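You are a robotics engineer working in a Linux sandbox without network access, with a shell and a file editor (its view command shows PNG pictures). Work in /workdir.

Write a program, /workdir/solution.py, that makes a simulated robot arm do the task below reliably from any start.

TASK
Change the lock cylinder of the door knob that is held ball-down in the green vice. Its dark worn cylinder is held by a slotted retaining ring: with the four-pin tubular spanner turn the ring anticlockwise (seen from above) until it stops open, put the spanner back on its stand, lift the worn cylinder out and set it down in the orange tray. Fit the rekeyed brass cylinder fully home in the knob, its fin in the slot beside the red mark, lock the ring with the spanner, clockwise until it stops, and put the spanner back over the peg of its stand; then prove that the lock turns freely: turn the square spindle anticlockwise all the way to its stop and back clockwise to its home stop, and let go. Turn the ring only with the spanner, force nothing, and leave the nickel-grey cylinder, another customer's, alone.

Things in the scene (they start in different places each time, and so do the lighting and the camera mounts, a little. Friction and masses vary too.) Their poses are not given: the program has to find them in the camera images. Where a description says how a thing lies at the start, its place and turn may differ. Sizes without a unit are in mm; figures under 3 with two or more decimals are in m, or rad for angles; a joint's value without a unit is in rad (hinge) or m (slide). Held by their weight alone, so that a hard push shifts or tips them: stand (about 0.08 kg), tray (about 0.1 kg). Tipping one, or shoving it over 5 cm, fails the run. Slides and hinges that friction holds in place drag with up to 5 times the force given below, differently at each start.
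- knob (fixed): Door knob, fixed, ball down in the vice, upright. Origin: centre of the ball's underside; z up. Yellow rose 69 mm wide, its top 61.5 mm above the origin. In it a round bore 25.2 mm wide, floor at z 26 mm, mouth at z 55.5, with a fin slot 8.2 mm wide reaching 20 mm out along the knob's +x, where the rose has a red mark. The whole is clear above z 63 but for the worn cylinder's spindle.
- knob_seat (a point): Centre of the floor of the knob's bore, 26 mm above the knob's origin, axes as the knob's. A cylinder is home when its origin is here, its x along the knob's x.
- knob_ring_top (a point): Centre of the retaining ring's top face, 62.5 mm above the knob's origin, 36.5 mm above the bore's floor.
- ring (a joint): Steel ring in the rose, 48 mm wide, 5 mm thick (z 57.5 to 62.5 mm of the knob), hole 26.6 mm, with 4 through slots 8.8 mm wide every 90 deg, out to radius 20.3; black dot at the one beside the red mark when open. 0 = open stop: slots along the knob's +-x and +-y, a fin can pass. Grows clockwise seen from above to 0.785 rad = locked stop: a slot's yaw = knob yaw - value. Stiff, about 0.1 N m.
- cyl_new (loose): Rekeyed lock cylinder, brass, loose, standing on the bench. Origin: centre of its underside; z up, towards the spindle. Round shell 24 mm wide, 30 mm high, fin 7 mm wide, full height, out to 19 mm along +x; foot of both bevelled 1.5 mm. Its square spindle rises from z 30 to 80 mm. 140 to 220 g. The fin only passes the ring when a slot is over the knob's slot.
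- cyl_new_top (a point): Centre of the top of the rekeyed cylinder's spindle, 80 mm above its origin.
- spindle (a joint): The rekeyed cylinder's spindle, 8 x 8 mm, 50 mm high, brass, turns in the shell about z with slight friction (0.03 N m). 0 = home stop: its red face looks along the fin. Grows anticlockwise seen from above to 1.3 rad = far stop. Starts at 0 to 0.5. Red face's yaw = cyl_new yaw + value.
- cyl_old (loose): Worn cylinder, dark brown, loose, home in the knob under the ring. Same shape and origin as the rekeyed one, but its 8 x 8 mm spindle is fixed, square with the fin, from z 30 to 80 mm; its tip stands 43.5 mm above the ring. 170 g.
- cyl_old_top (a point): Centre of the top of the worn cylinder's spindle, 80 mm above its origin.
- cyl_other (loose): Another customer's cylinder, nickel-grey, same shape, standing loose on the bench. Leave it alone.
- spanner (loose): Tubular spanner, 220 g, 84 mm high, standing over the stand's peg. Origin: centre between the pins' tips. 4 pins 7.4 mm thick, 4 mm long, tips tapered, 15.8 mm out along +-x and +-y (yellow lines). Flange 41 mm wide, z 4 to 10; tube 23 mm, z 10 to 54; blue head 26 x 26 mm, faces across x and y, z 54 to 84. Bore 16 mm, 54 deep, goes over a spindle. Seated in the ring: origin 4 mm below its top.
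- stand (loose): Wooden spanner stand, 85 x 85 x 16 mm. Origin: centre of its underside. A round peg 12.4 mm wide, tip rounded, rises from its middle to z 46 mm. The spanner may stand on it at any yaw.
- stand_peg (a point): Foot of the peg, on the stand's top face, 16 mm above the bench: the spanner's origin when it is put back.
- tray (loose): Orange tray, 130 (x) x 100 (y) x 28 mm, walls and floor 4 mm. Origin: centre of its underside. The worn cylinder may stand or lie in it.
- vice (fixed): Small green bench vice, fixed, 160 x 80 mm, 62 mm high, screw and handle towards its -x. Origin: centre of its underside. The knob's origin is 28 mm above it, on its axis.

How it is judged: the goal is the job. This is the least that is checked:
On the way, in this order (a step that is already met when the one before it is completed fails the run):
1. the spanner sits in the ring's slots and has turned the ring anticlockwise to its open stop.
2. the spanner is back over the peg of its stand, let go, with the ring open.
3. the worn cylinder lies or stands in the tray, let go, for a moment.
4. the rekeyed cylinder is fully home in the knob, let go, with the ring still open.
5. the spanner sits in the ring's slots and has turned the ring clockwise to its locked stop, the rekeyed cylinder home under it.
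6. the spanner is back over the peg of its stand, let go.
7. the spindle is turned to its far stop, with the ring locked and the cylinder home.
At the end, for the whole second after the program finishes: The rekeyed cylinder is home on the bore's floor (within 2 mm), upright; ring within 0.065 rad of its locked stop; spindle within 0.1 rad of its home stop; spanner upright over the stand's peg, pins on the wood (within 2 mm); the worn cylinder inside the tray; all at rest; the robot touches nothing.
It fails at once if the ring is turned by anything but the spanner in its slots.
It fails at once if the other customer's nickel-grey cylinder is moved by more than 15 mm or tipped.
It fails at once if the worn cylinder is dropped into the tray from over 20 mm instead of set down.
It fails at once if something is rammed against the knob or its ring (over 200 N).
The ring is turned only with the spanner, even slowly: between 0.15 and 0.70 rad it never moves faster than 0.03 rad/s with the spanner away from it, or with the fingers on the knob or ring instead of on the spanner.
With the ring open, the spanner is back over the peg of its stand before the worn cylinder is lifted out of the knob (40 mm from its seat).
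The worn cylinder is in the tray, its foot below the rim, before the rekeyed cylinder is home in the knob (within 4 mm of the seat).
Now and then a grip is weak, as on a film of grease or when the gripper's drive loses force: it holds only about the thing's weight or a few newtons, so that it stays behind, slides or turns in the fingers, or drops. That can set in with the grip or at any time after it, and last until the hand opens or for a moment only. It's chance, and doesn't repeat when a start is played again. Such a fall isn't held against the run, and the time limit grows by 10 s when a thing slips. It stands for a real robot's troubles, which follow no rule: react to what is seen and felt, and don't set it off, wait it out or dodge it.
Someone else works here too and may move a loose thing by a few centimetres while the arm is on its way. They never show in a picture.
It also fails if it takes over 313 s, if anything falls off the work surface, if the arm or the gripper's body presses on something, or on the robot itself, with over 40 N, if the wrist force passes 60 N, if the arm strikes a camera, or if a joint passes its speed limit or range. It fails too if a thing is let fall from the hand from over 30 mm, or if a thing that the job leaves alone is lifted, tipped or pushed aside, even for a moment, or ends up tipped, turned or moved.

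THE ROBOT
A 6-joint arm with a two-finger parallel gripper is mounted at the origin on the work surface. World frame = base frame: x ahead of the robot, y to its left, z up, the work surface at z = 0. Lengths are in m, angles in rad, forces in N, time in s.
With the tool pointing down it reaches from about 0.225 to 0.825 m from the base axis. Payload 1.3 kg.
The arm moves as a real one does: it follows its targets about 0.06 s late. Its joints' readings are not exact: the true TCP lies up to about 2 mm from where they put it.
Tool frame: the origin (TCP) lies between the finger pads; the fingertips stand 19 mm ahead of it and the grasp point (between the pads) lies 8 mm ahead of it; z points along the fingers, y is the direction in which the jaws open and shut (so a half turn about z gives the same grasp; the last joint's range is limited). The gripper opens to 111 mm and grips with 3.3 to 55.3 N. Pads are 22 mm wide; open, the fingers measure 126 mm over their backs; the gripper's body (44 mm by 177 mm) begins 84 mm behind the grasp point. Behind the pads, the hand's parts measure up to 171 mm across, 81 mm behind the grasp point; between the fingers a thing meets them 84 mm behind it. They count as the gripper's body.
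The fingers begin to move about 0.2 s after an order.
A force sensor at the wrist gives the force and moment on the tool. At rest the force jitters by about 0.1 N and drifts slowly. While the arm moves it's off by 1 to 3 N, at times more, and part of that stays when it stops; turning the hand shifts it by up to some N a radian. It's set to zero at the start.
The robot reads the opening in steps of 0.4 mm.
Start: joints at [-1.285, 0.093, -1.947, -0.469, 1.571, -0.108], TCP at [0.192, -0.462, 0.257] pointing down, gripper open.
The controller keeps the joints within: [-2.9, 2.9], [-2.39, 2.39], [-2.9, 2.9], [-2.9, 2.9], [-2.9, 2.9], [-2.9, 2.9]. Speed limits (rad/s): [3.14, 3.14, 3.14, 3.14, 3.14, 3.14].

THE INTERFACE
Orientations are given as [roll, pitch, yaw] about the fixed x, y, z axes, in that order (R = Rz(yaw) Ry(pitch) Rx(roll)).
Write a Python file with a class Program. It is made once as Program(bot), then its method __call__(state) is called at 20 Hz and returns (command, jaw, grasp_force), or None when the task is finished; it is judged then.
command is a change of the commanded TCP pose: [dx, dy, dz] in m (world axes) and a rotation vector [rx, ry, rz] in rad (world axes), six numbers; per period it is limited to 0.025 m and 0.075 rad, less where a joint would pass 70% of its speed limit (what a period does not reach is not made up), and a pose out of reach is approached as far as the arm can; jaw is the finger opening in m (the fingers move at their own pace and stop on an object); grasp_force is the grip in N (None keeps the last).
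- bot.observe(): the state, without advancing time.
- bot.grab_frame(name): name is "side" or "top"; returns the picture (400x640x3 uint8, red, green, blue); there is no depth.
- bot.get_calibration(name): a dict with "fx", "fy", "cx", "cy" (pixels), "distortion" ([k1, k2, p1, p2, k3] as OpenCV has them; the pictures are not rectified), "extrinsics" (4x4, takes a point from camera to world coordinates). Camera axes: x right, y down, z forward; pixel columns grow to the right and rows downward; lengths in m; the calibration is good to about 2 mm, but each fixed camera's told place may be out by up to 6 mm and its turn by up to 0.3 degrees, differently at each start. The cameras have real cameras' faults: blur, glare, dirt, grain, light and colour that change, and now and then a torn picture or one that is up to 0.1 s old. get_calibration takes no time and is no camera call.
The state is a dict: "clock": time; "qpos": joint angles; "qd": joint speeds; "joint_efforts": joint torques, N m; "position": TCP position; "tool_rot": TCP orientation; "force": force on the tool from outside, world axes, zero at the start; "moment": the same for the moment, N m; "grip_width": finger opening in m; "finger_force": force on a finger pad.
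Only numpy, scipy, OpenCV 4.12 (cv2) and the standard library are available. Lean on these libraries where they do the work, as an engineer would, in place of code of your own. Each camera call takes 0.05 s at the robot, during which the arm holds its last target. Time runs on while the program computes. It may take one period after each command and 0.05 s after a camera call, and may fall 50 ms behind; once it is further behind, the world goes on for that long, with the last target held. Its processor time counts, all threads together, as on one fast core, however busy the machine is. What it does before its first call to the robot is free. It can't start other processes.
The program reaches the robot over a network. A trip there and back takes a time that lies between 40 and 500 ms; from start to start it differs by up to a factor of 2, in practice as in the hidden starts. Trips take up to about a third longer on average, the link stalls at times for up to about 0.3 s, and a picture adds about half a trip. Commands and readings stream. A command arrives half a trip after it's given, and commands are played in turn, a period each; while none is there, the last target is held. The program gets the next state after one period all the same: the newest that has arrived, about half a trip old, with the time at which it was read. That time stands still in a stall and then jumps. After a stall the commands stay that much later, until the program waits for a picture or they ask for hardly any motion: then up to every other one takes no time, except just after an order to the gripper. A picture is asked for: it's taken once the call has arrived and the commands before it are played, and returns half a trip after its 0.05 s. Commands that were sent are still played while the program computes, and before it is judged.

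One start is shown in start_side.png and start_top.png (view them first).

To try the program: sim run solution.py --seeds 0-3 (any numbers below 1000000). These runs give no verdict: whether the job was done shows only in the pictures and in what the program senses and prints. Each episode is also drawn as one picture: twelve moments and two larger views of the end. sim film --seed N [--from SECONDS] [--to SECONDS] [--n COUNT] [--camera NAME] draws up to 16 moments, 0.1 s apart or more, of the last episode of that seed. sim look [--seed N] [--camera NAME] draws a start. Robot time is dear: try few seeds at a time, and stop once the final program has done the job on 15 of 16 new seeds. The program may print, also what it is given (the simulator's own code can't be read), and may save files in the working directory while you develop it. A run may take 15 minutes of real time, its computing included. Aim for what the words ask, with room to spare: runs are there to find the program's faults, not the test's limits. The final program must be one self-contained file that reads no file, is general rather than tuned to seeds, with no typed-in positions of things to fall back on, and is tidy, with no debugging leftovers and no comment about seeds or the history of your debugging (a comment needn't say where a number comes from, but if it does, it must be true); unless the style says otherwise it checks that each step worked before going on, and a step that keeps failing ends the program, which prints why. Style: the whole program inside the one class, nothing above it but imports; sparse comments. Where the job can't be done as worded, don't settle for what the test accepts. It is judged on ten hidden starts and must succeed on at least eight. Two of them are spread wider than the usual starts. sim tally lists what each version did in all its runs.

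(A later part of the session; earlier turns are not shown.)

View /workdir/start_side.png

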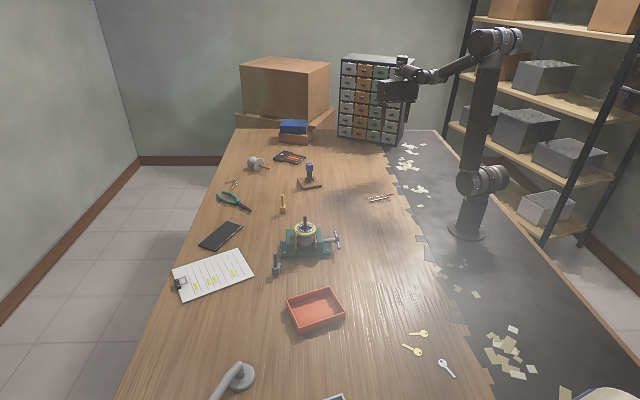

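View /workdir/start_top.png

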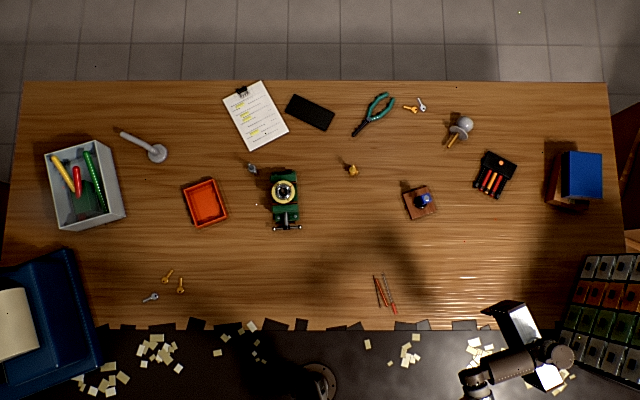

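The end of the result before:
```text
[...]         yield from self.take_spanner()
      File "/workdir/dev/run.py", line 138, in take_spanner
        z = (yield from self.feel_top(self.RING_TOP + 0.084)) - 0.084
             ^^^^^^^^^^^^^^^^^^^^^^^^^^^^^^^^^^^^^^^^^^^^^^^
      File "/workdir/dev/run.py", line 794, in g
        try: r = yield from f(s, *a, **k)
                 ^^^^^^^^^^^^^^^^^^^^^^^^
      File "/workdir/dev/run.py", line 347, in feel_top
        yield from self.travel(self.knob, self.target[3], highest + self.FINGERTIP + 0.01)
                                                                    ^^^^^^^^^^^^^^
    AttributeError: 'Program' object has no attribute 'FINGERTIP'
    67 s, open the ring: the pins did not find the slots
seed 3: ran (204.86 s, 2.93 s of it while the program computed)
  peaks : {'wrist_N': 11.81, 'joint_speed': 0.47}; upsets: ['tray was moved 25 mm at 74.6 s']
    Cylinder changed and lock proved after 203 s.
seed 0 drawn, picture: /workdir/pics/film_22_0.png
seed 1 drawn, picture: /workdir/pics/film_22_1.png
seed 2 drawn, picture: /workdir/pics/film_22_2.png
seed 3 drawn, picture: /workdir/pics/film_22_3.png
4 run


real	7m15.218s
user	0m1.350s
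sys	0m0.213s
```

```bash
cd /workdir; for s in 1 2; do echo == $s; cut -c1-230 data/r$s.txt; done; grep -hE "work_in|turn_to|set_down|stand" data/r0.txt data/r3.txt; python3 dev/pl.py data/r2.pkl 38 68
```

View /workdir/pics/p.png

View /workdir/pics/film_22_0.png

```text
== 1
   2.2 identify(knob) -> S([ 0.5937 -0.0493] z0.000 q7.2 yaw 9.00 t[ 0.5912 -0.0479 -0.0579] q3.3 s[ 0.5957 -0.0531  0.0788] q3.9) | o247.1 e[-1.   4.3 -9.9] y-1.178 w111.2 L[-0.76  0.  ]
   2.2 survey() -> None | o247.1 e[-1.   4.3 -9.9] y-1.178 w111.2 L[-0.76  0.  ]
   9.4 lower(0.1180) -> False | o118.4 e[-0.1  0.2  0.4] y1.413 w35.9 L[ 0.1 -0. ]
  10.3 close_jaws() -> None | o119.8 e[ 2.5 -0.4  1.8] y1.418 w7.7 L[-5.21  0.07]
  11.8 close_jaws() -> None | o118.6 e[-0.1 -0.4  0.6] y1.413 w7.7 L[-2.14  0.01]
  12.1 pinch([ 0.5937 -0.0493] 0.0540 sq8 0.0006) -> [ 0.5973 -0.0499] | o54.1 e[-0.  -0.3  0.7] y1.413 w7.7 L[-1.21  0.  ]
  16.1 close_jaws() -> None | o53.7 e[-0.7 -5.3  0.2] y-0.164 w7.7 L[ 0.56 -0.01]
  17.7 close_jaws() -> None | o53.5 e[0.3 0.3 0. ] y-0.157 w7.7 L[-0.14 -0.01]
  18.0 pinch([ 0.5973 -0.0499] 0.0540 sq8 0.0006) -> [ 0.5964 -0.0558] | o54.0 e[ 0.3 -0.1  0. ] y-0.157 w7.7 L[-0.07 -0.01]
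  19.3 identify(spanner 0.0160) -> S([0.5442 0.2971] z0.016 q12.2 yaw 9.00 t[0.5435 0.298  0.4372] q5.9 s[0.5447 0.2961 0.3543] q6.3) | o95.7 e[ -3.    1.3 -45.3] y-0.157 w29.7 L[-0.23 -0.01]
  19.3 best_yaw(spanner S([0.5442 0.2971] z0.016 q12.2 yaw 9.00 t[0.5435 0.298  0.4372] q5.9 s[0.5447 0.2961 0.3543] q6.3)) -> 0.4320 | o95.7 e[ -3.    1.3 -45.3] y-0.157 w29.7 L[-0.23 -0.01]
  19.3 identify(cylinder 0.0000) -> S([ 0.6972 -0.1281] z0.000 q4.1 yaw 9.00 t[ 0.6956 -0.1277  5.1749] q2.6 s[ 0.7032 -0.1337  2.497 ] q1.5) | o95.7 e[ -3.    1.3 -45.3] y-0.157 w29.7 L[-0.23 -0.01]
  19.3 best_yaw(cylinder S([ 0.6972 -0.1281] z0.000 q4.1 yaw 9.00 t[ 0.6956 -0.1277  5.1749] q2.6 s[ 0.7032 -0.1337  2.497 ] q1.5)) -> 5.4978 | o95.7 e[ -3.    1.3 -45.3] y-0.157 w29.7 L[-0.23 -0.01]
  19.3 identify(tray 0.0000) -> S([ 0.5552 -0.2583] z0.000 q6.9 yaw 9.00 t[ 0.5553 -0.2579 -0.051 ] q3.1 s[ 0.555  -0.26   -0.0482] q3.8) | o95.7 e[ -3.    1.3 -45.3] y-0.157 w29.7 L[-0.23 -0.01]
  19.3 best_yaw(tray S([ 0.5552 -0.2583] z0.000 q6.9 yaw 9.00 t[ 0.5553 -0.2579 -0.051 ] q3.1 s[ 0.555  -0.26   -0.0482] q3.8)) -> 3.0631 | o95.7 e[ -3.    1.3 -45.3] y-0.157 w29.7 L[-0.23 -0.01]
  19.3 feel_knob() -> None | o95.7 e[ -3.    1.3 -45.3] y-0.157 w29.7 L[-0.23 -0.01]
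  21.8 identify(spanner 0.0160 [0.5442 0.2971]) -> S([0.5444 0.2965] z0.016 q10.0 yaw 9.00 t[0.5426 0.298  0.657 ] q3.9 s[0.5449 0.2957 0.3921] q6.1) | o144.4 e[ -0.7 -24.3   3.5] y-0.149 w29.7 L[1.28 0.01]
  28.8 lower(0.0900) -> False | o26.4 e[-0.1  0.2  0.4] y2.003 w56.0 L[-0.03 -0.01]
  29.6 close_jaws() -> None | o26.3 e[-0.2  0.1  0.3] y2.003 w25.9 L[0.14 0.  ]
  29.9 pinch([0.5442 0.2971] 0.0160 sq26 0.0000) -> [0.5441 0.297 ] | o16.0 e[-0.1  0.1  0.3] y2.003 w25.9 L[0.12 0.01]
  33.5 close_jaws() -> None | o16.0 e[-0.1  0.3  0.3] y0.432 w25.9 L[0.27 0.01]
  33.8 pinch([0.5441 0.297 ] 0.0160 sq26 0.0000) -> [0.544  0.2974] | o16.0 e[ 0.1 -0.   0.3] y0.432 w25.9 L[0.18 0.01]
  35.4 draw_out(0.1590) -> TROUBLE it slipped out of the fingers | o159.3 e[-0.7 -0.1  0.3] y0.432 w0.4 L[0.52 0.02]
  35.4 turn_ring(1) -> TROUBLE it slipped out of the fingers | o159.3 e[-0.7 -0.1  0.3] y0.432 w0.4 L[0.52 0.02]
  37.1 identify(spanner 0.0160) -> S([0.543  0.2966] z0.016 q12.4 yaw 9.00 t[0.543  0.2971 0.486 ] q5.9 s[0.5429 0.2961 0.459 ] q6.5) | o162.8 e[ 9.3 25.8  3.8] y0.426 w0.4 L[0.34 0.02]
  37.1 identify(spanner 0.0000) -> S([0.5414 0.2799] z0.000 q6.5 yaw 9.00 s[0.5414 0.2799 0.4567] q6.5) | o162.8 e[ 9.3 25.8  3.8] y0.426 w0.4 L[0.34 0.02]
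  37.1 identify(spanner 0.0865) -> S([0.5303 0.2778] z0.086 q5.3 yaw 9.00 t[0.5303 0.2778 0.4734] q5.3) | o162.8 e[ 9.3 25.8  3.8] y0.426 w0.4 L[0.34 0.02]
  37.1 best_yaw(spanner S([0.543  0.2966] z0.016 q12.4 yaw 9.00 t[0.543  0.2971 0.486 ] q5.9 s[0.5429 0.2961 0.459 ] q6.5)) -> 0.4712 | o162.8 e[ 9.3 25.8  3.8] y0.426 w0.4 L[0.34 0.02]
  37.1 search(spanner) -> None | o162.8 e[ 9.3 25.8  3.8] y0.426 w0.4 L[0.34 0.02]
  40.6 identify(spanner 0.0160 [0.543  0.2966]) -> S([0.5428 0.2967] z0.016 q12.2 yaw 9.00 t[0.5429 0.2974 0.4671] q5.8 s[0.5427 0.2961 0.4467] q6.4) | o155.5 e[-17.4 -43.8  -3.5] y0.438 w0.4 L[-1.25  0.02]
  47.1 lower(0.0900) -> False | o16.1 e[-0.1  0.2  0.4] y2.042 w56.0 L[ 0.48 -0.01]
  48.0 close_jaws() -> None | o16.0 e[-0.2  0.1  0.3] y2.042 w25.9 L[ 0.67 -0.01]
  48.2 pinch([0.543  0.2966] 0.0160 sq26 0.0000) -> [0.5429 0.2966] | o16.0 e[-0.1  0.2  0.3] y2.042 w25.9 L[ 0.66 -0.01]
  52.1 close_jaws() -> None | o16.0 e[-0.1  0.2  0.3] y0.472 w25.9 L[0.48 0.  ]
  52.4 pinch([0.5429 0.2966] 0.0160 sq26 0.0000) -> [0.5428 0.2968] | o16.0 e[ 0.  -0.   0.3] y0.472 w25.9 L[ 0.51 -0.01]
  54.1 draw_out(0.1590) -> TROUBLE it slipped out of the fingers | o161.0 e[-0.   0.2  2. ] y0.472 w0.4 L[1.2  0.01]
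  54.1 turn_ring(1) -> TROUBLE it slipped out of the fingers | o161.0 e[-0.   0.2  2. ] y0.472 w0.4 L[1.2  0.01]
  55.7 identify(spanner 0.0160) -> S([0.5429 0.2957] z0.016 q12.3 yaw 9.00 t[0.5429 0.2958 0.51  ] q6.0 s[0.543  0.2955 0.4705] q6.4) | o162.3 e[ 9.3 26.4  3.3] y0.464 w0.4 L[0.55 0.  ]
  55.7 identify(spanner 0.0000) -> S([0.5414 0.2787] z0.000 q6.4 yaw 9.00 s[0.5414 0.2787 0.5053] q6.4) | o162.3 e[ 9.3 26.4  3.3] y0.464 w0.4 L[0.55 0.  ]
  55.7 identify(spanner 0.0865) -> S([0.5299 0.2766] z0.086 q5.4 yaw 9.00 t[0.5299 0.2766 0.5635] q5.4) | o162.3 e[ 9.3 26.4  3.3] y0.464 w0.4 L[0.55 0.  ]
  55.7 best_yaw(spanner S([0.5429 0.2957] z0.016 q12.3 yaw 9.00 t[0.5429 0.2958 0.51  ] q6.0 s[0.543  0.2955 0.4705] q6.4)) -> 0.5105 | o162.3 e[ 9.3 26.4  3.3] y0.464 w0.4 L[0.55 0.  ]
  55.7 search(spanner) -> None | o162.3 e[ 9.3 26.4  3.3] y0.464 w0.4 L[0.55 0.  ]
  59.4 identify(spanner 0.0160 [0.5429 0.2957]) -> S([0.5427 0.2956] z0.016 q12.1 yaw 9.00 t[0.5427 0.2959 0.4706] q5.7 s[0.5427 0.2953 0.4849] q6.4) | o155.6 e[-14.3 -24.7  -3.4] y0.483 w0.4 L[ 1.31 -0.  ]
  65.8 lower(0.0900) -> False | o15.9 e[-0.3  0.2  0.2] y-1.060 w56.0 L[ 0.4  -0.02]
  66.7 close_jaws() -> None | o16.1 e[-0.2  0.3  0.4] y-1.059 w25.9 L[ 0.39 -0.01]
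  66.9 pinch([0.5429 0.2957] 0.0160 sq26 0.0000) -> [0.543  0.2957] | o16.0 e[-0.2  0.3  0.4] y-1.059 w25.9 L[ 0.28 -0.01]
  70.8 close_jaws() -> None | o16.0 e[-0.2  0.2  0.3] y0.511 w25.9 L[-0.06  0.03]
  71.1 pinch([0.543  0.2957] 0.0160 sq26 0.0000) -> [0.5428 0.2959] | o16.0 e[-0.1 -0.   0.3] y0.511 w25.9 L[-0.05  0.03]
  72.7 draw_out(0.1590) -> None | o158.9 e[-0.8 -0.3 -0.1] y0.510 w25.9 L[-1.92  0.01]
  79.0 lower(0.1663) -> False | o92.4 e[-0.1  0.4  0.4] y-0.790 w25.9 L[ 0.03 -0.  ]
  81.2 work_in(0.0880 [-0.64 -1.04  0.01 -1.59]) -> True | o87.9 e[-0.1 -0.5  1.4] y-0.796 w25.9 L[ 0.02 -0.01]
  82.5 lower(0.1578 0.0040 3.0000) -> True | o86.5 e[ 1.  -0.5 -0.2] y-0.791 w25.9 L[8.03 0.  ]
  82.5 set_down(0.0865) -> True | o86.5 e[ 1.  -0.5 -0.2] y-0.791 w25.9 L[8.03 0.  ]
  89.2 turn_to_stop(1 0.6988 0.2500 0.7500) -> (np.True_, np.float64(-0.02059789128647301)) | o86.5 e[ 0.8 -0.7 -0.2] y-0.012 w25.9 L[ 9.13 -0.62]
  89.5 turn_ring(1) -> None | o86.5 e[ 0.8 -0.7 -0.2] y-0.023 w25.9 L[ 9.43 -0.43]
  90.8 draw_out(0.1540) -> None | o148.6 e[-2.3  1.2 -5.4] y-0.085 w25.9 L[0.05 0.01]
  92.5 identify(stand 0.0000 [0.5428 0.2959]) -> S([0.5401 0.2948] z0.000 q4.6 yaw 9.00 t[ 0.5395  0.2958 -0.1687] q1.9 s[0.5403 0.2943 1.3374] q2.8) | o159.5 e[ -0.6 -25.6   5.5] y-0.074 w25.9 L[-0.87  0.02]
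  97.5 lower(0.0923) -> False | o18.3 e[-0.  -0.   0.3] y-0.086 w25.9 L[-0.32 -0.01]
  99.4 lower(0.0873 0.0040 3.0000) -> True | o15.9 e[ 1.3  0.5 -0.2] y-0.086 w25.9 L[ 8.22 -0.01]
  99.4 set_down(0.0160) -> True | o15.9 e[ 1.3  0.5 -0.2] y-0.086 w25.9 L[ 8.22 -0.01]
 101.0 identify(spanner 0.0160 [0.5428 0.2959]) -> S([0.5445 0.2961] z0.016 q10.3 yaw 9.00 t[0.5439 0.2967 1.4449] q3.9 s[0.5447 0.2958 1.4646] q6.3) | o121.0 e[-2.2 -1.1 -9.6] y-0.086 w47.9 L[ 2.21 -0.01]
 101.0 stow_spanner() -> None | o121.0 e[-2.2 -1.1 -9.6] y-0.086 w47.9 L[ 2.21 -0.01]
 107.5 lower(0.1180) -> False | o44.1 e[-0.1  0.5  0.4] y-0.114 w35.9 L[-0.34  0.01]
 108.3 close_jaws() -> None | o43.9 e[-0.3 -0.   0.3] y-0.114 w7.7 L[-0.01  0.01]
 108.5 pinch([ 0.5964 -0.0558] 0.0540 sq8) -> [ 0.5963 -0.056 ] | o54.0 e[-0.3  0.2  0.3] y-0.114 w7.7 L[-0.08  0.01]
 111.3 draw_out(0.1205) -> None | o122.0 e[0.1 0.3 1.5] y-0.114 w7.7 L[-1.51  0.01]
 112.3 identify(tray 0.0000 [ 0.555  -0.2582]) -> S([ 0.5546 -0.2582] z0.000 q3.7 yaw 9.00 s[ 0.5546 -0.2582 -0.0469] q3.7) | o125.6 e[ 7.1 40.9  5.1] y-0.114 w7.7 L[-0.79  0.02]
 117.3 lower(0.0703) -> False | o6.2 e[-0.3  0.2  0.2] y-0.115 w7.7 L[-0.19  0.01]
 119.1 lower(0.0653 0.0040 3.0000) -> True | o3.8 e[ 1.2 -0.5 -0.2] y-0.114 w7.7 L[ 8. -0.]
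 119.1 set_down(0.0040) -> True | o3.8 e[ 1.2 -0.5 -0.2] y-0.114 w7.7 L[ 8. -0.]
 120.6 remove_worn() -> None | o99.2 e[ -3.1   1.7 -41.5] y-0.114 w29.7 L[ 1.94 -0.01]
 121.6 identify(cylinder 0.0000 [ 0.6972 -0.1282]) -> S([ 0.7028 -0.1325] z0.000 q1.5 yaw 9.00 s[ 0.7028 -0.1325  2.4983] q1.5) | o143.7 e[-33.5 -28.4   3. ] y-0.112 w29.7 L[ 1.22 -0.  ]
 127.8 lower(0.0640) -> False | o0.1 e[-0.1  0.6  0.4] y1.036 w35.9 L[-0.64 -0.  ]
 128.6 close_jaws() -> None | o0.4 e[-0.3 -0.8  0.6] y1.035 w7.7 L[-0.38 -0.  ]
 128.8 pinch([ 0.6972 -0.1282] 0.0000 sq8 0.0000) -> [ 0.6975 -0.1284] | o0.0 e[-0.3 -0.1  0.6] y1.035 w7.7 L[0.09 0.  ]
 132.8 close_jaws() -> None | o-0.8 e[-0.1  1.3 -0.2] y-0.536 w7.7 L[-0.81 -0.01]
 133.0 pinch([ 0.6975 -0.1284] 0.0000 sq8 0.0000) -> [ 0.6981 -0.1273] | o0.0 e[-0.7  0.2 -0.1] y-0.536 w7.7 L[-0.74 -0.02]
 134.5 draw_out(0.1205) -> None | o115.2 e[-0.3  0.1 -5.3] y-0.535 w7.7 L[-2.06 -0.01]
 138.5 lower(0.1558) -> False | o92.3 e[-0.2  0.5  0.3] y0.406 w7.7 L[-0.14 -0.01]
 141.6 work_in(0.0865 [-0.3142]) -> True | o86.4 e[0.  1.2 1.3] y0.405 w7.7 L[ 0.49 -0.01]
 145.0 work_in(0.0795 [0.3058 0.4358]) -> False | o83.4 e[ 0.1  0.7 -1.1] y0.404 w7.7 L[ 8.59 -0.05]
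 145.0 fit_rekeyed() -> TROUBLE the fin did not find the knob's slot | o83.4 e[ 0.1  0.7 -1.1] y0.404 w7.7 L[ 8.59 -0.05]
 146.7 identify(cylinder 0.0000) -> S([0.2856 0.4098] z0.000 q1.6 yaw 9.00 t[0.2856 0.4098 0.019 ] q1.6) | o75.8 e[13.9 19.  -8.7] y0.431 w7.3 L[ 1.   -0.01]
 149.5 identify(cylinder 0.0000) -> S([0.2856 0.4097] z0.000 q1.6 yaw 9.00 t[0.2856 0.4097 0.0054] q1.6) | o89.6 e[32.9 22.   5.1] y0.443 w7.3 L[ 0.09 -0.  ]
 149.5 search(cylinder) -> TROUBLE the cylinder is not to be seen | o89.6 e[32.9 22.   5.1] y0.443 w7.3 L[ 0.09 -0.  ]
 149.5 fit_rekeyed() -> TROUBLE the cylinder is not to be seen | o89.6 e[32.9 22.   5.1] y0.443 w7.3 L[ 0.09 -0.  ]
 151.6 identify(cylinder 0.0000) -> S([0.2856 0.4098] z0.000 q1.7 yaw 9.00 t[0.2856 0.4098 0.0066] q1.7) | o85.0 e[21.1  6.7  0.5] y0.443 w7.3 L[-0.1   0.01]
 153.7 identify(cylinder 0.0000) -> S([0.2885 0.4251] z0.000 q1.1 yaw 9.00 t[0.2885 0.4251 3.7022] q1.1) | o85.1 e[-22.6  -6.6   0.6] y0.427 w7.3 L[-0.14 -0.01]
 153.7 search(cylinder) -> TROUBLE the cylinder is not to be seen | o85.1 e[-22.6  -6.6   0.6] y0.427 w7.3 L[-0.14 -0.01]
 153.7 fit_rekeyed() -> TROUBLE the cylinder is not to be seen | o85.1 e[-22.6  -6.6   0.6] y0.427 w7.3 L[-0.14 -0.01]
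 155.7 identify(cylinder 0.0000) -> S([0.2856 0.4099] z0.000 q1.6 yaw 9.00 t[0.2856 0.4099 0.0007] q1.6) | o85.1 e[18.8  5.9  0.6] y0.440 w7.3 L[0.02 0.  ]
 157.8 identify(cylinder 0.0000) -> S([0.2879 0.4249] z0.000 q1.6 yaw 9.00 t[0.2884 0.4259 3.7076] q1.1 s[0.2844 0.4197 0.2118] q0.5) | o85.1 e[-21.7  -6.4   0.6] y0.429 w7.3 L[ 0.16 -0.  ]
 157.8 search(cylinder) -> TROUBLE the cylinder is not to be seen | o85.1 e[-21.7  -6.4   0.6] y0.429 w7.3 L[ 0.16 -0.  ]
 157.8 fit_rekeyed() -> TROUBLE the cylinder is not to be seen | o85.1 e[-21.7  -6.4   0.6] y0.429 w7.3 L[ 0.16 -0.  ]
== 2
   2.8 identify(knob) -> S([ 0.5264 -0.077 ] z0.000 q7.4 yaw 9.00 t[ 0.5257 -0.0788  0.1821] q4.1 s[ 0.5282 -0.0665 -0.0154] q3.3) | o247.1 e[-1.   4.3 -9.9] y-1.178 w111.2 L[-0.7 -0. ]
   2.8 survey() -> None | o247.1 e[-1.   4.3 -9.9] y-1.178 w111.2 L[-0.7 -0. ]
   9.8 lower(0.1180) -> False | o118.4 e[-0.2  0.2  0.4] y-1.606 w35.9 L[ 0.24 -0.  ]
  10.7 close_jaws() -> None | o118.0 e[-4.4 -0.6 -0. ] y-1.605 w7.7 L[27.8  -0.15]
  12.3 close_jaws() -> None | o117.6 e[-0.4  0.3 -0.4] y-1.605 w7.7 L[-0.83 -0.01]
  12.5 pinch([ 0.5264 -0.077 ] 0.0540 sq8 0.0006) -> [ 0.5204 -0.0768] | o54.2 e[ 0.1  0.3 -0.2] y-1.605 w7.7 L[-1.63 -0.02]
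  16.7 close_jaws() -> None | o55.3 e[-0.6 -2.2  0.9] y-0.040 w7.7 L[ 0.6  -0.01]
  18.5 close_jaws() -> None | o54.9 e[-0.5  0.5  0.5] y-0.034 w7.7 L[ 2.52 -0.01]
  18.7 pinch([ 0.5204 -0.0768] 0.0540 sq8 0.0006) -> [ 0.5203 -0.079 ] | o54.0 e[-0.4 -0.   0.5] y-0.035 w7.7 L[ 3.31 -0.  ]
  20.1 identify(spanner 0.0160) -> S([ 0.5765 -0.2426] z0.016 q10.7 yaw 9.00 t[ 0.5763 -0.2421  1.0407] q5.3 s[ 0.5768 -0.2455  1.0657] q5.4) | o88.5 e[ -1.5   0.2 -52. ] y-0.036 w29.7 L[ 0.18 -0.02]
  20.1 best_yaw(spanner S([ 0.5765 -0.2426] z0.016 q10.7 yaw 9.00 t[ 0.5763 -0.2421  1.0407] q5.3 s[ 0.5768 -0.2455  1.0657] q5.4)) -> 1.0603 | o88.5 e[ -1.5   0.2 -52. ] y-0.036 w29.7 L[ 0.18 -0.02]
  20.1 identify(cylinder 0.0000) -> S([0.5253 0.2346] z0.000 q4.7 yaw 9.00 t[0.5242 0.2354 6.0027] q1.5 s[0.5254 0.2344 3.7941] q3.2) | o88.5 e[ -1.5   0.2 -52. ] y-0.036 w29.7 L[ 0.18 -0.02]
  20.1 best_yaw(cylinder S([0.5253 0.2346] z0.000 q4.7 yaw 9.00 t[0.5242 0.2354 6.0027] q1.5 s[0.5254 0.2344 3.7941] q3.2)) -> 3.7699 | o88.5 e[ -1.5   0.2 -52. ] y-0.036 w29.7 L[ 0.18 -0.02]
  20.1 identify(tray 0.0000) -> S([0.5187 0.336 ] z0.000 q7.1 yaw 9.00 t[0.5159 0.333  0.1366] q2.6 s[0.5195 0.3372 0.1319] q4.5) | o88.5 e[ -1.5   0.2 -52. ] y-0.036 w29.7 L[ 0.18 -0.02]
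  20.1 best_yaw(tray S([0.5187 0.336 ] z0.000 q7.1 yaw 9.00 t[0.5159 0.333  0.1366] q2.6 s[0.5195 0.3372 0.1319] q4.5)) -> 0.1571 | o88.5 e[ -1.5   0.2 -52. ] y-0.036 w29.7 L[ 0.18 -0.02]
  20.1 feel_knob() -> None | o88.5 e[ -1.5   0.2 -52. ] y-0.036 w29.7 L[ 0.18 -0.02]
  22.3 identify(spanner 0.0160 [ 0.5765 -0.2426]) -> S([ 0.577  -0.2425] z0.016 q8.7 yaw 9.00 t[ 0.5777 -0.241   1.0282] q3.2 s[ 0.5766 -0.2455  1.0545] q5.5) | o143.9 e[-16.3  50.8   3.5] y-0.032 w29.7 L[ 0.61 -0.02]
  28.4 lower(0.0900) -> False | o25.8 e[-0.2  0.2  0.4] y1.060 w56.0 L[0.26 0.01]
  29.3 close_jaws() -> None | o25.8 e[-0.4 -0.1  0.3] y1.060 w25.9 L[ 0.17 -0.  ]
  29.6 pinch([ 0.5765 -0.2426] 0.0160 sq26 0.0000) -> [ 0.5763 -0.2425] | o16.0 e[-0.1 -0.2  0.3] y1.060 w25.9 L[ 0.12 -0.01]
  33.5 close_jaws() -> None | o15.6 e[-0.4  0.2 -0. ] y-0.510 w25.9 L[-0.15 -0.01]
  33.8 pinch([ 0.5763 -0.2425] 0.0160 sq26 0.0000) -> [ 0.5763 -0.2425] | o16.0 e[-0.3  0.2 -0. ] y-0.510 w25.9 L[-0.12 -0.01]
  35.5 draw_out(0.1590) -> None | o160.2 e[-0.3  0.7  1.2] y-0.510 w25.9 L[-1.24 -0.01]
  41.1 lower(0.1660) -> False | o92.4 e[-0.2  0.3  0.4] y-0.796 w25.9 L[-0.35 -0.01]
  66.2 work_in(0.0880 [-0.6463 -1.0463  0.0037 -1.5963]) -> False | o90.9 e[0.5 0.1 2.8] y-0.794 w25.9 L[ 3.87 -0.08]
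  67.3 turn_ring(1) -> TROUBLE the pins did not find the slots | o87.0 e[ -2.2   2.1 -44. ] y-0.780 w47.9 L[ 1.81 -0.  ]
  68.8 identify(spanner 0.0160) -> S([ 0.5136 -0.206 ] z0.016 q5.1 yaw 9.00 s[ 0.5136 -0.206   0.8101] q5.1) | o133.1 e[35.4 41.2  2.1] y-0.784 w47.9 L[ 1.67 -0.01]
  68.8 identify(spanner 0.0000) -> S([ 0.5112 -0.2338] z0.000 q4.4 yaw 9.00 s[ 0.5112 -0.2338  0.7383] q4.4) | o133.1 e[35.4 41.2  2.1] y-0.784 w47.9 L[ 1.67 -0.01]
  68.8 identify(spanner 0.0865) -> S([ 0.5222 -0.0801] z0.086 q8.2 yaw 9.00 t[ 0.5236 -0.0801  0.8848] q3.5 s[ 0.5211 -0.0803  0.8229] q4.7) | o133.1 e[35.4 41.2  2.1] y-0.784 w47.9 L[ 1.67 -0.01]
  68.8 best_yaw(spanner S([ 0.5222 -0.0801] z0.086 q8.2 yaw 9.00 t[ 0.5236 -0.0801  0.8848] q3.5 s[ 0.5211 -0.0803  0.8229] q4.7)) -> 0.8639 | o133.1 e[35.4 41.2  2.1] y-0.784 w47.9 L[ 1.67 -0.01]
  68.8 search(spanner) -> None | o133.1 e[35.4 41.2  2.1] y-0.784 w47.9 L[ 1.67 -0.01]
  45.0 work_in(0.0880 [ 0.4161  0.0161  1.0661 -0.5339]) -> True | o87.9 e[-0.4 -0.3  1.5] y0.266 w25.9 L[-0.09 -0.  ]
  46.4 set_down(0.0865) -> True | o86.3 e[ 0.1 -0.5 -0.2] y0.261 w25.9 L[ 9.48 -0.01]
  53.1 turn_to_stop(1 0.7290 0.2500 0.7500) -> (np.True_, np.float64(1.04217174615978)) | o86.2 e[-0.6 -0.9 -0.3] y1.051 w25.9 L[13.26 -0.88]
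  56.0 identify(stand 0.0000 [ 0.4768 -0.2895]) -> S([ 0.4778 -0.2877] z0.000 q3.4 yaw 9.00 s[ 0.4778 -0.2877  1.5325] q3.4) | o158.0 e[55.8 69.5  4. ] y0.978 w25.9 L[0.59 0.  ]
  63.9 set_down(0.0160) -> True | o15.8 e[ 1.  -0.7 -0.2] y0.978 w25.9 L[ 8.75 -0.  ]
  88.1 set_down(0.0040) -> True | o4.0 e[ 1.4  1.1 -0.1] y-0.615 w7.7 L[9.54 0.01]
 115.5 work_in(0.0865 [-0.8145]) -> True | o86.3 e[0.2 0.5 1.9] y-0.161 w7.7 L[ 0.83 -0.04]
 118.4 work_in(0.0795 [-0.2605 -0.1305]) -> True | o79.4 e[-0.7  0.2 -0.2] y-0.164 w7.7 L[ 1.01 -0.03]
 123.0 set_down(0.0540) -> True | o54.1 e[-0.   0.1 -0.2] y-0.220 w7.7 L[ 8.45 -0.02]
 149.6 work_in(0.0880 [-0.7436 -0.3436 -1.3936  0.2064]) -> True | o86.5 e[-0.4  0.5 -0.3] y-0.605 w25.9 L[ 4.08 -0.08]
 150.5 set_down(0.0865) -> True | o86.4 e[-0.7  0.4 -0.4] y-0.658 w25.9 L[4.31 0.13]
 156.7 turn_to_stop(-1 0.8066 0.2500 0.7500) -> (np.True_, np.float64(-1.5050780037394647)) | o86.4 e[-0.4  0.8 -0.4] y-1.514 w25.9 L[3.67 0.86]
 159.7 identify(stand 0.0000 [ 0.4767 -0.2893]) -> S([ 0.4773 -0.2889] z0.000 q3.2 yaw 9.00 s[ 0.4773 -0.2889 -0.0001] q3.2) | o155.6 e[45.3 57.1  1.6] y-1.441 w25.9 L[-0.24 -0.01]
 167.5 set_down(0.0160) -> True | o15.9 e[ 1.3 -0.3 -0.2] y-1.439 w25.9 L[ 9.26 -0.  ]
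 185.3 turn_to_stop(1 0.9463 0.1000 0.2500) -> (np.True_, np.float64(0.818586687525925)) | o54.0 e[-0.1 -0.2  0.4] y0.831 w7.7 L[-1.81 -0.18]
 194.9 turn_to_stop(-1 1.3800 0.1000 0.2500) -> (np.True_, np.float64(-0.6981227386631078)) | o54.0 e[-0.4  0.2  0.3] y-0.708 w7.7 L[0.82 0.23]
  44.5 work_in(0.0880 [ 0.5158  0.1158  1.1658 -0.4342]) -> True | o87.1 e[-0.4  1.5  0.2] y0.377 w25.9 L[ 3.59 -0.09]
  45.1 set_down(0.0865) -> True | o86.7 e[-0.5  0.4 -0.4] y0.413 w25.9 L[ 2.68 -0.1 ]
  50.3 turn_to_stop(1 0.7338 0.2500 0.7500) -> (np.True_, np.float64(1.1538970032983726)) | o86.9 e[-0.6  0.5 -0.3] y1.165 w25.9 L[-2.37 -0.56]
  53.6 identify(stand 0.0000 [0.5504 0.328 ]) -> S([0.5483 0.3275] z0.000 q2.8 yaw 9.00 t[ 0.5487  0.3252 -0.0482] q1.1 s[0.5481 0.3288 1.3561] q1.6) | o157.8 e[ -1.9 -39.3   3.8] y1.097 w25.9 L[-0.05  0.  ]
  60.9 set_down(0.0160) -> True | o15.9 e[ 1.   0.9 -0.2] y1.089 w25.9 L[ 8.31 -0.  ]
  90.2 set_down(0.0040) -> True | o3.7 e[ 0.9 -0.6 -0.2] y-0.485 w7.7 L[ 7.71 -0.  ]
 116.9 work_in(0.0865 [0.8862]) -> True | o85.7 e[-2.9  0.6 -6.8] y1.375 w7.7 L[5.54 0.02]
 124.7 work_in(0.0795 [1.2482 1.3782]) -> True | o79.4 e[-0.2  0.3  1.4] y1.284 w7.7 L[-0.09 -0.02]
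 128.8 set_down(0.0540) -> True | o54.1 e[-0.   0.3 -0.2] y1.284 w7.7 L[ 9.09 -0.04]
 155.2 work_in(0.0880 [-0.6319 -0.2319 -1.2819  0.3181]) -> True | o87.9 e[-0.4  1.7  0.6] y-0.479 w25.9 L[ 3.18 -0.04]
 155.9 set_down(0.0865) -> True | o86.7 e[-0.7  1.  -1.3] y-0.515 w25.9 L[0.51 0.04]
 162.1 turn_to_stop(-1 0.8192 0.2500 0.7500) -> (np.True_, np.float64(-1.3740175512202688)) | o88.0 e[-0.7  1.1 -0. ] y-1.384 w25.9 L[-0.73  0.47]
 165.4 identify(stand 0.0000 [0.5507 0.3282]) -> S([0.5507 0.329 ] z0.000 q2.8 yaw 9.00 t[0.5518 0.3291 0.0968] q1.3 s[0.5502 0.3289 1.3435] q1.5) | o157.5 e[  0.4 -63.2   3.5] y-1.302 w25.9 L[ 0.2 -0. ]
 172.6 set_down(0.0160) -> True | o15.8 e[ 1.   1.1 -0.2] y-1.307 w25.9 L[ 8.   -0.01]
 191.2 turn_to_stop(1 1.1421 0.1000 0.2500) -> (np.True_, np.float64(0.9994361343689602)) | o53.9 e[-0.6  1.3  0.3] y1.013 w7.7 L[ 5.99 -0.24]
 200.8 turn_to_stop(-1 1.3800 0.1000 0.2500) -> (np.True_, np.float64(-0.5382581460607296)) | o54.1 e[-0.8 -0.9  0.4] y-0.552 w7.7 L[-1.45  0.08]
```

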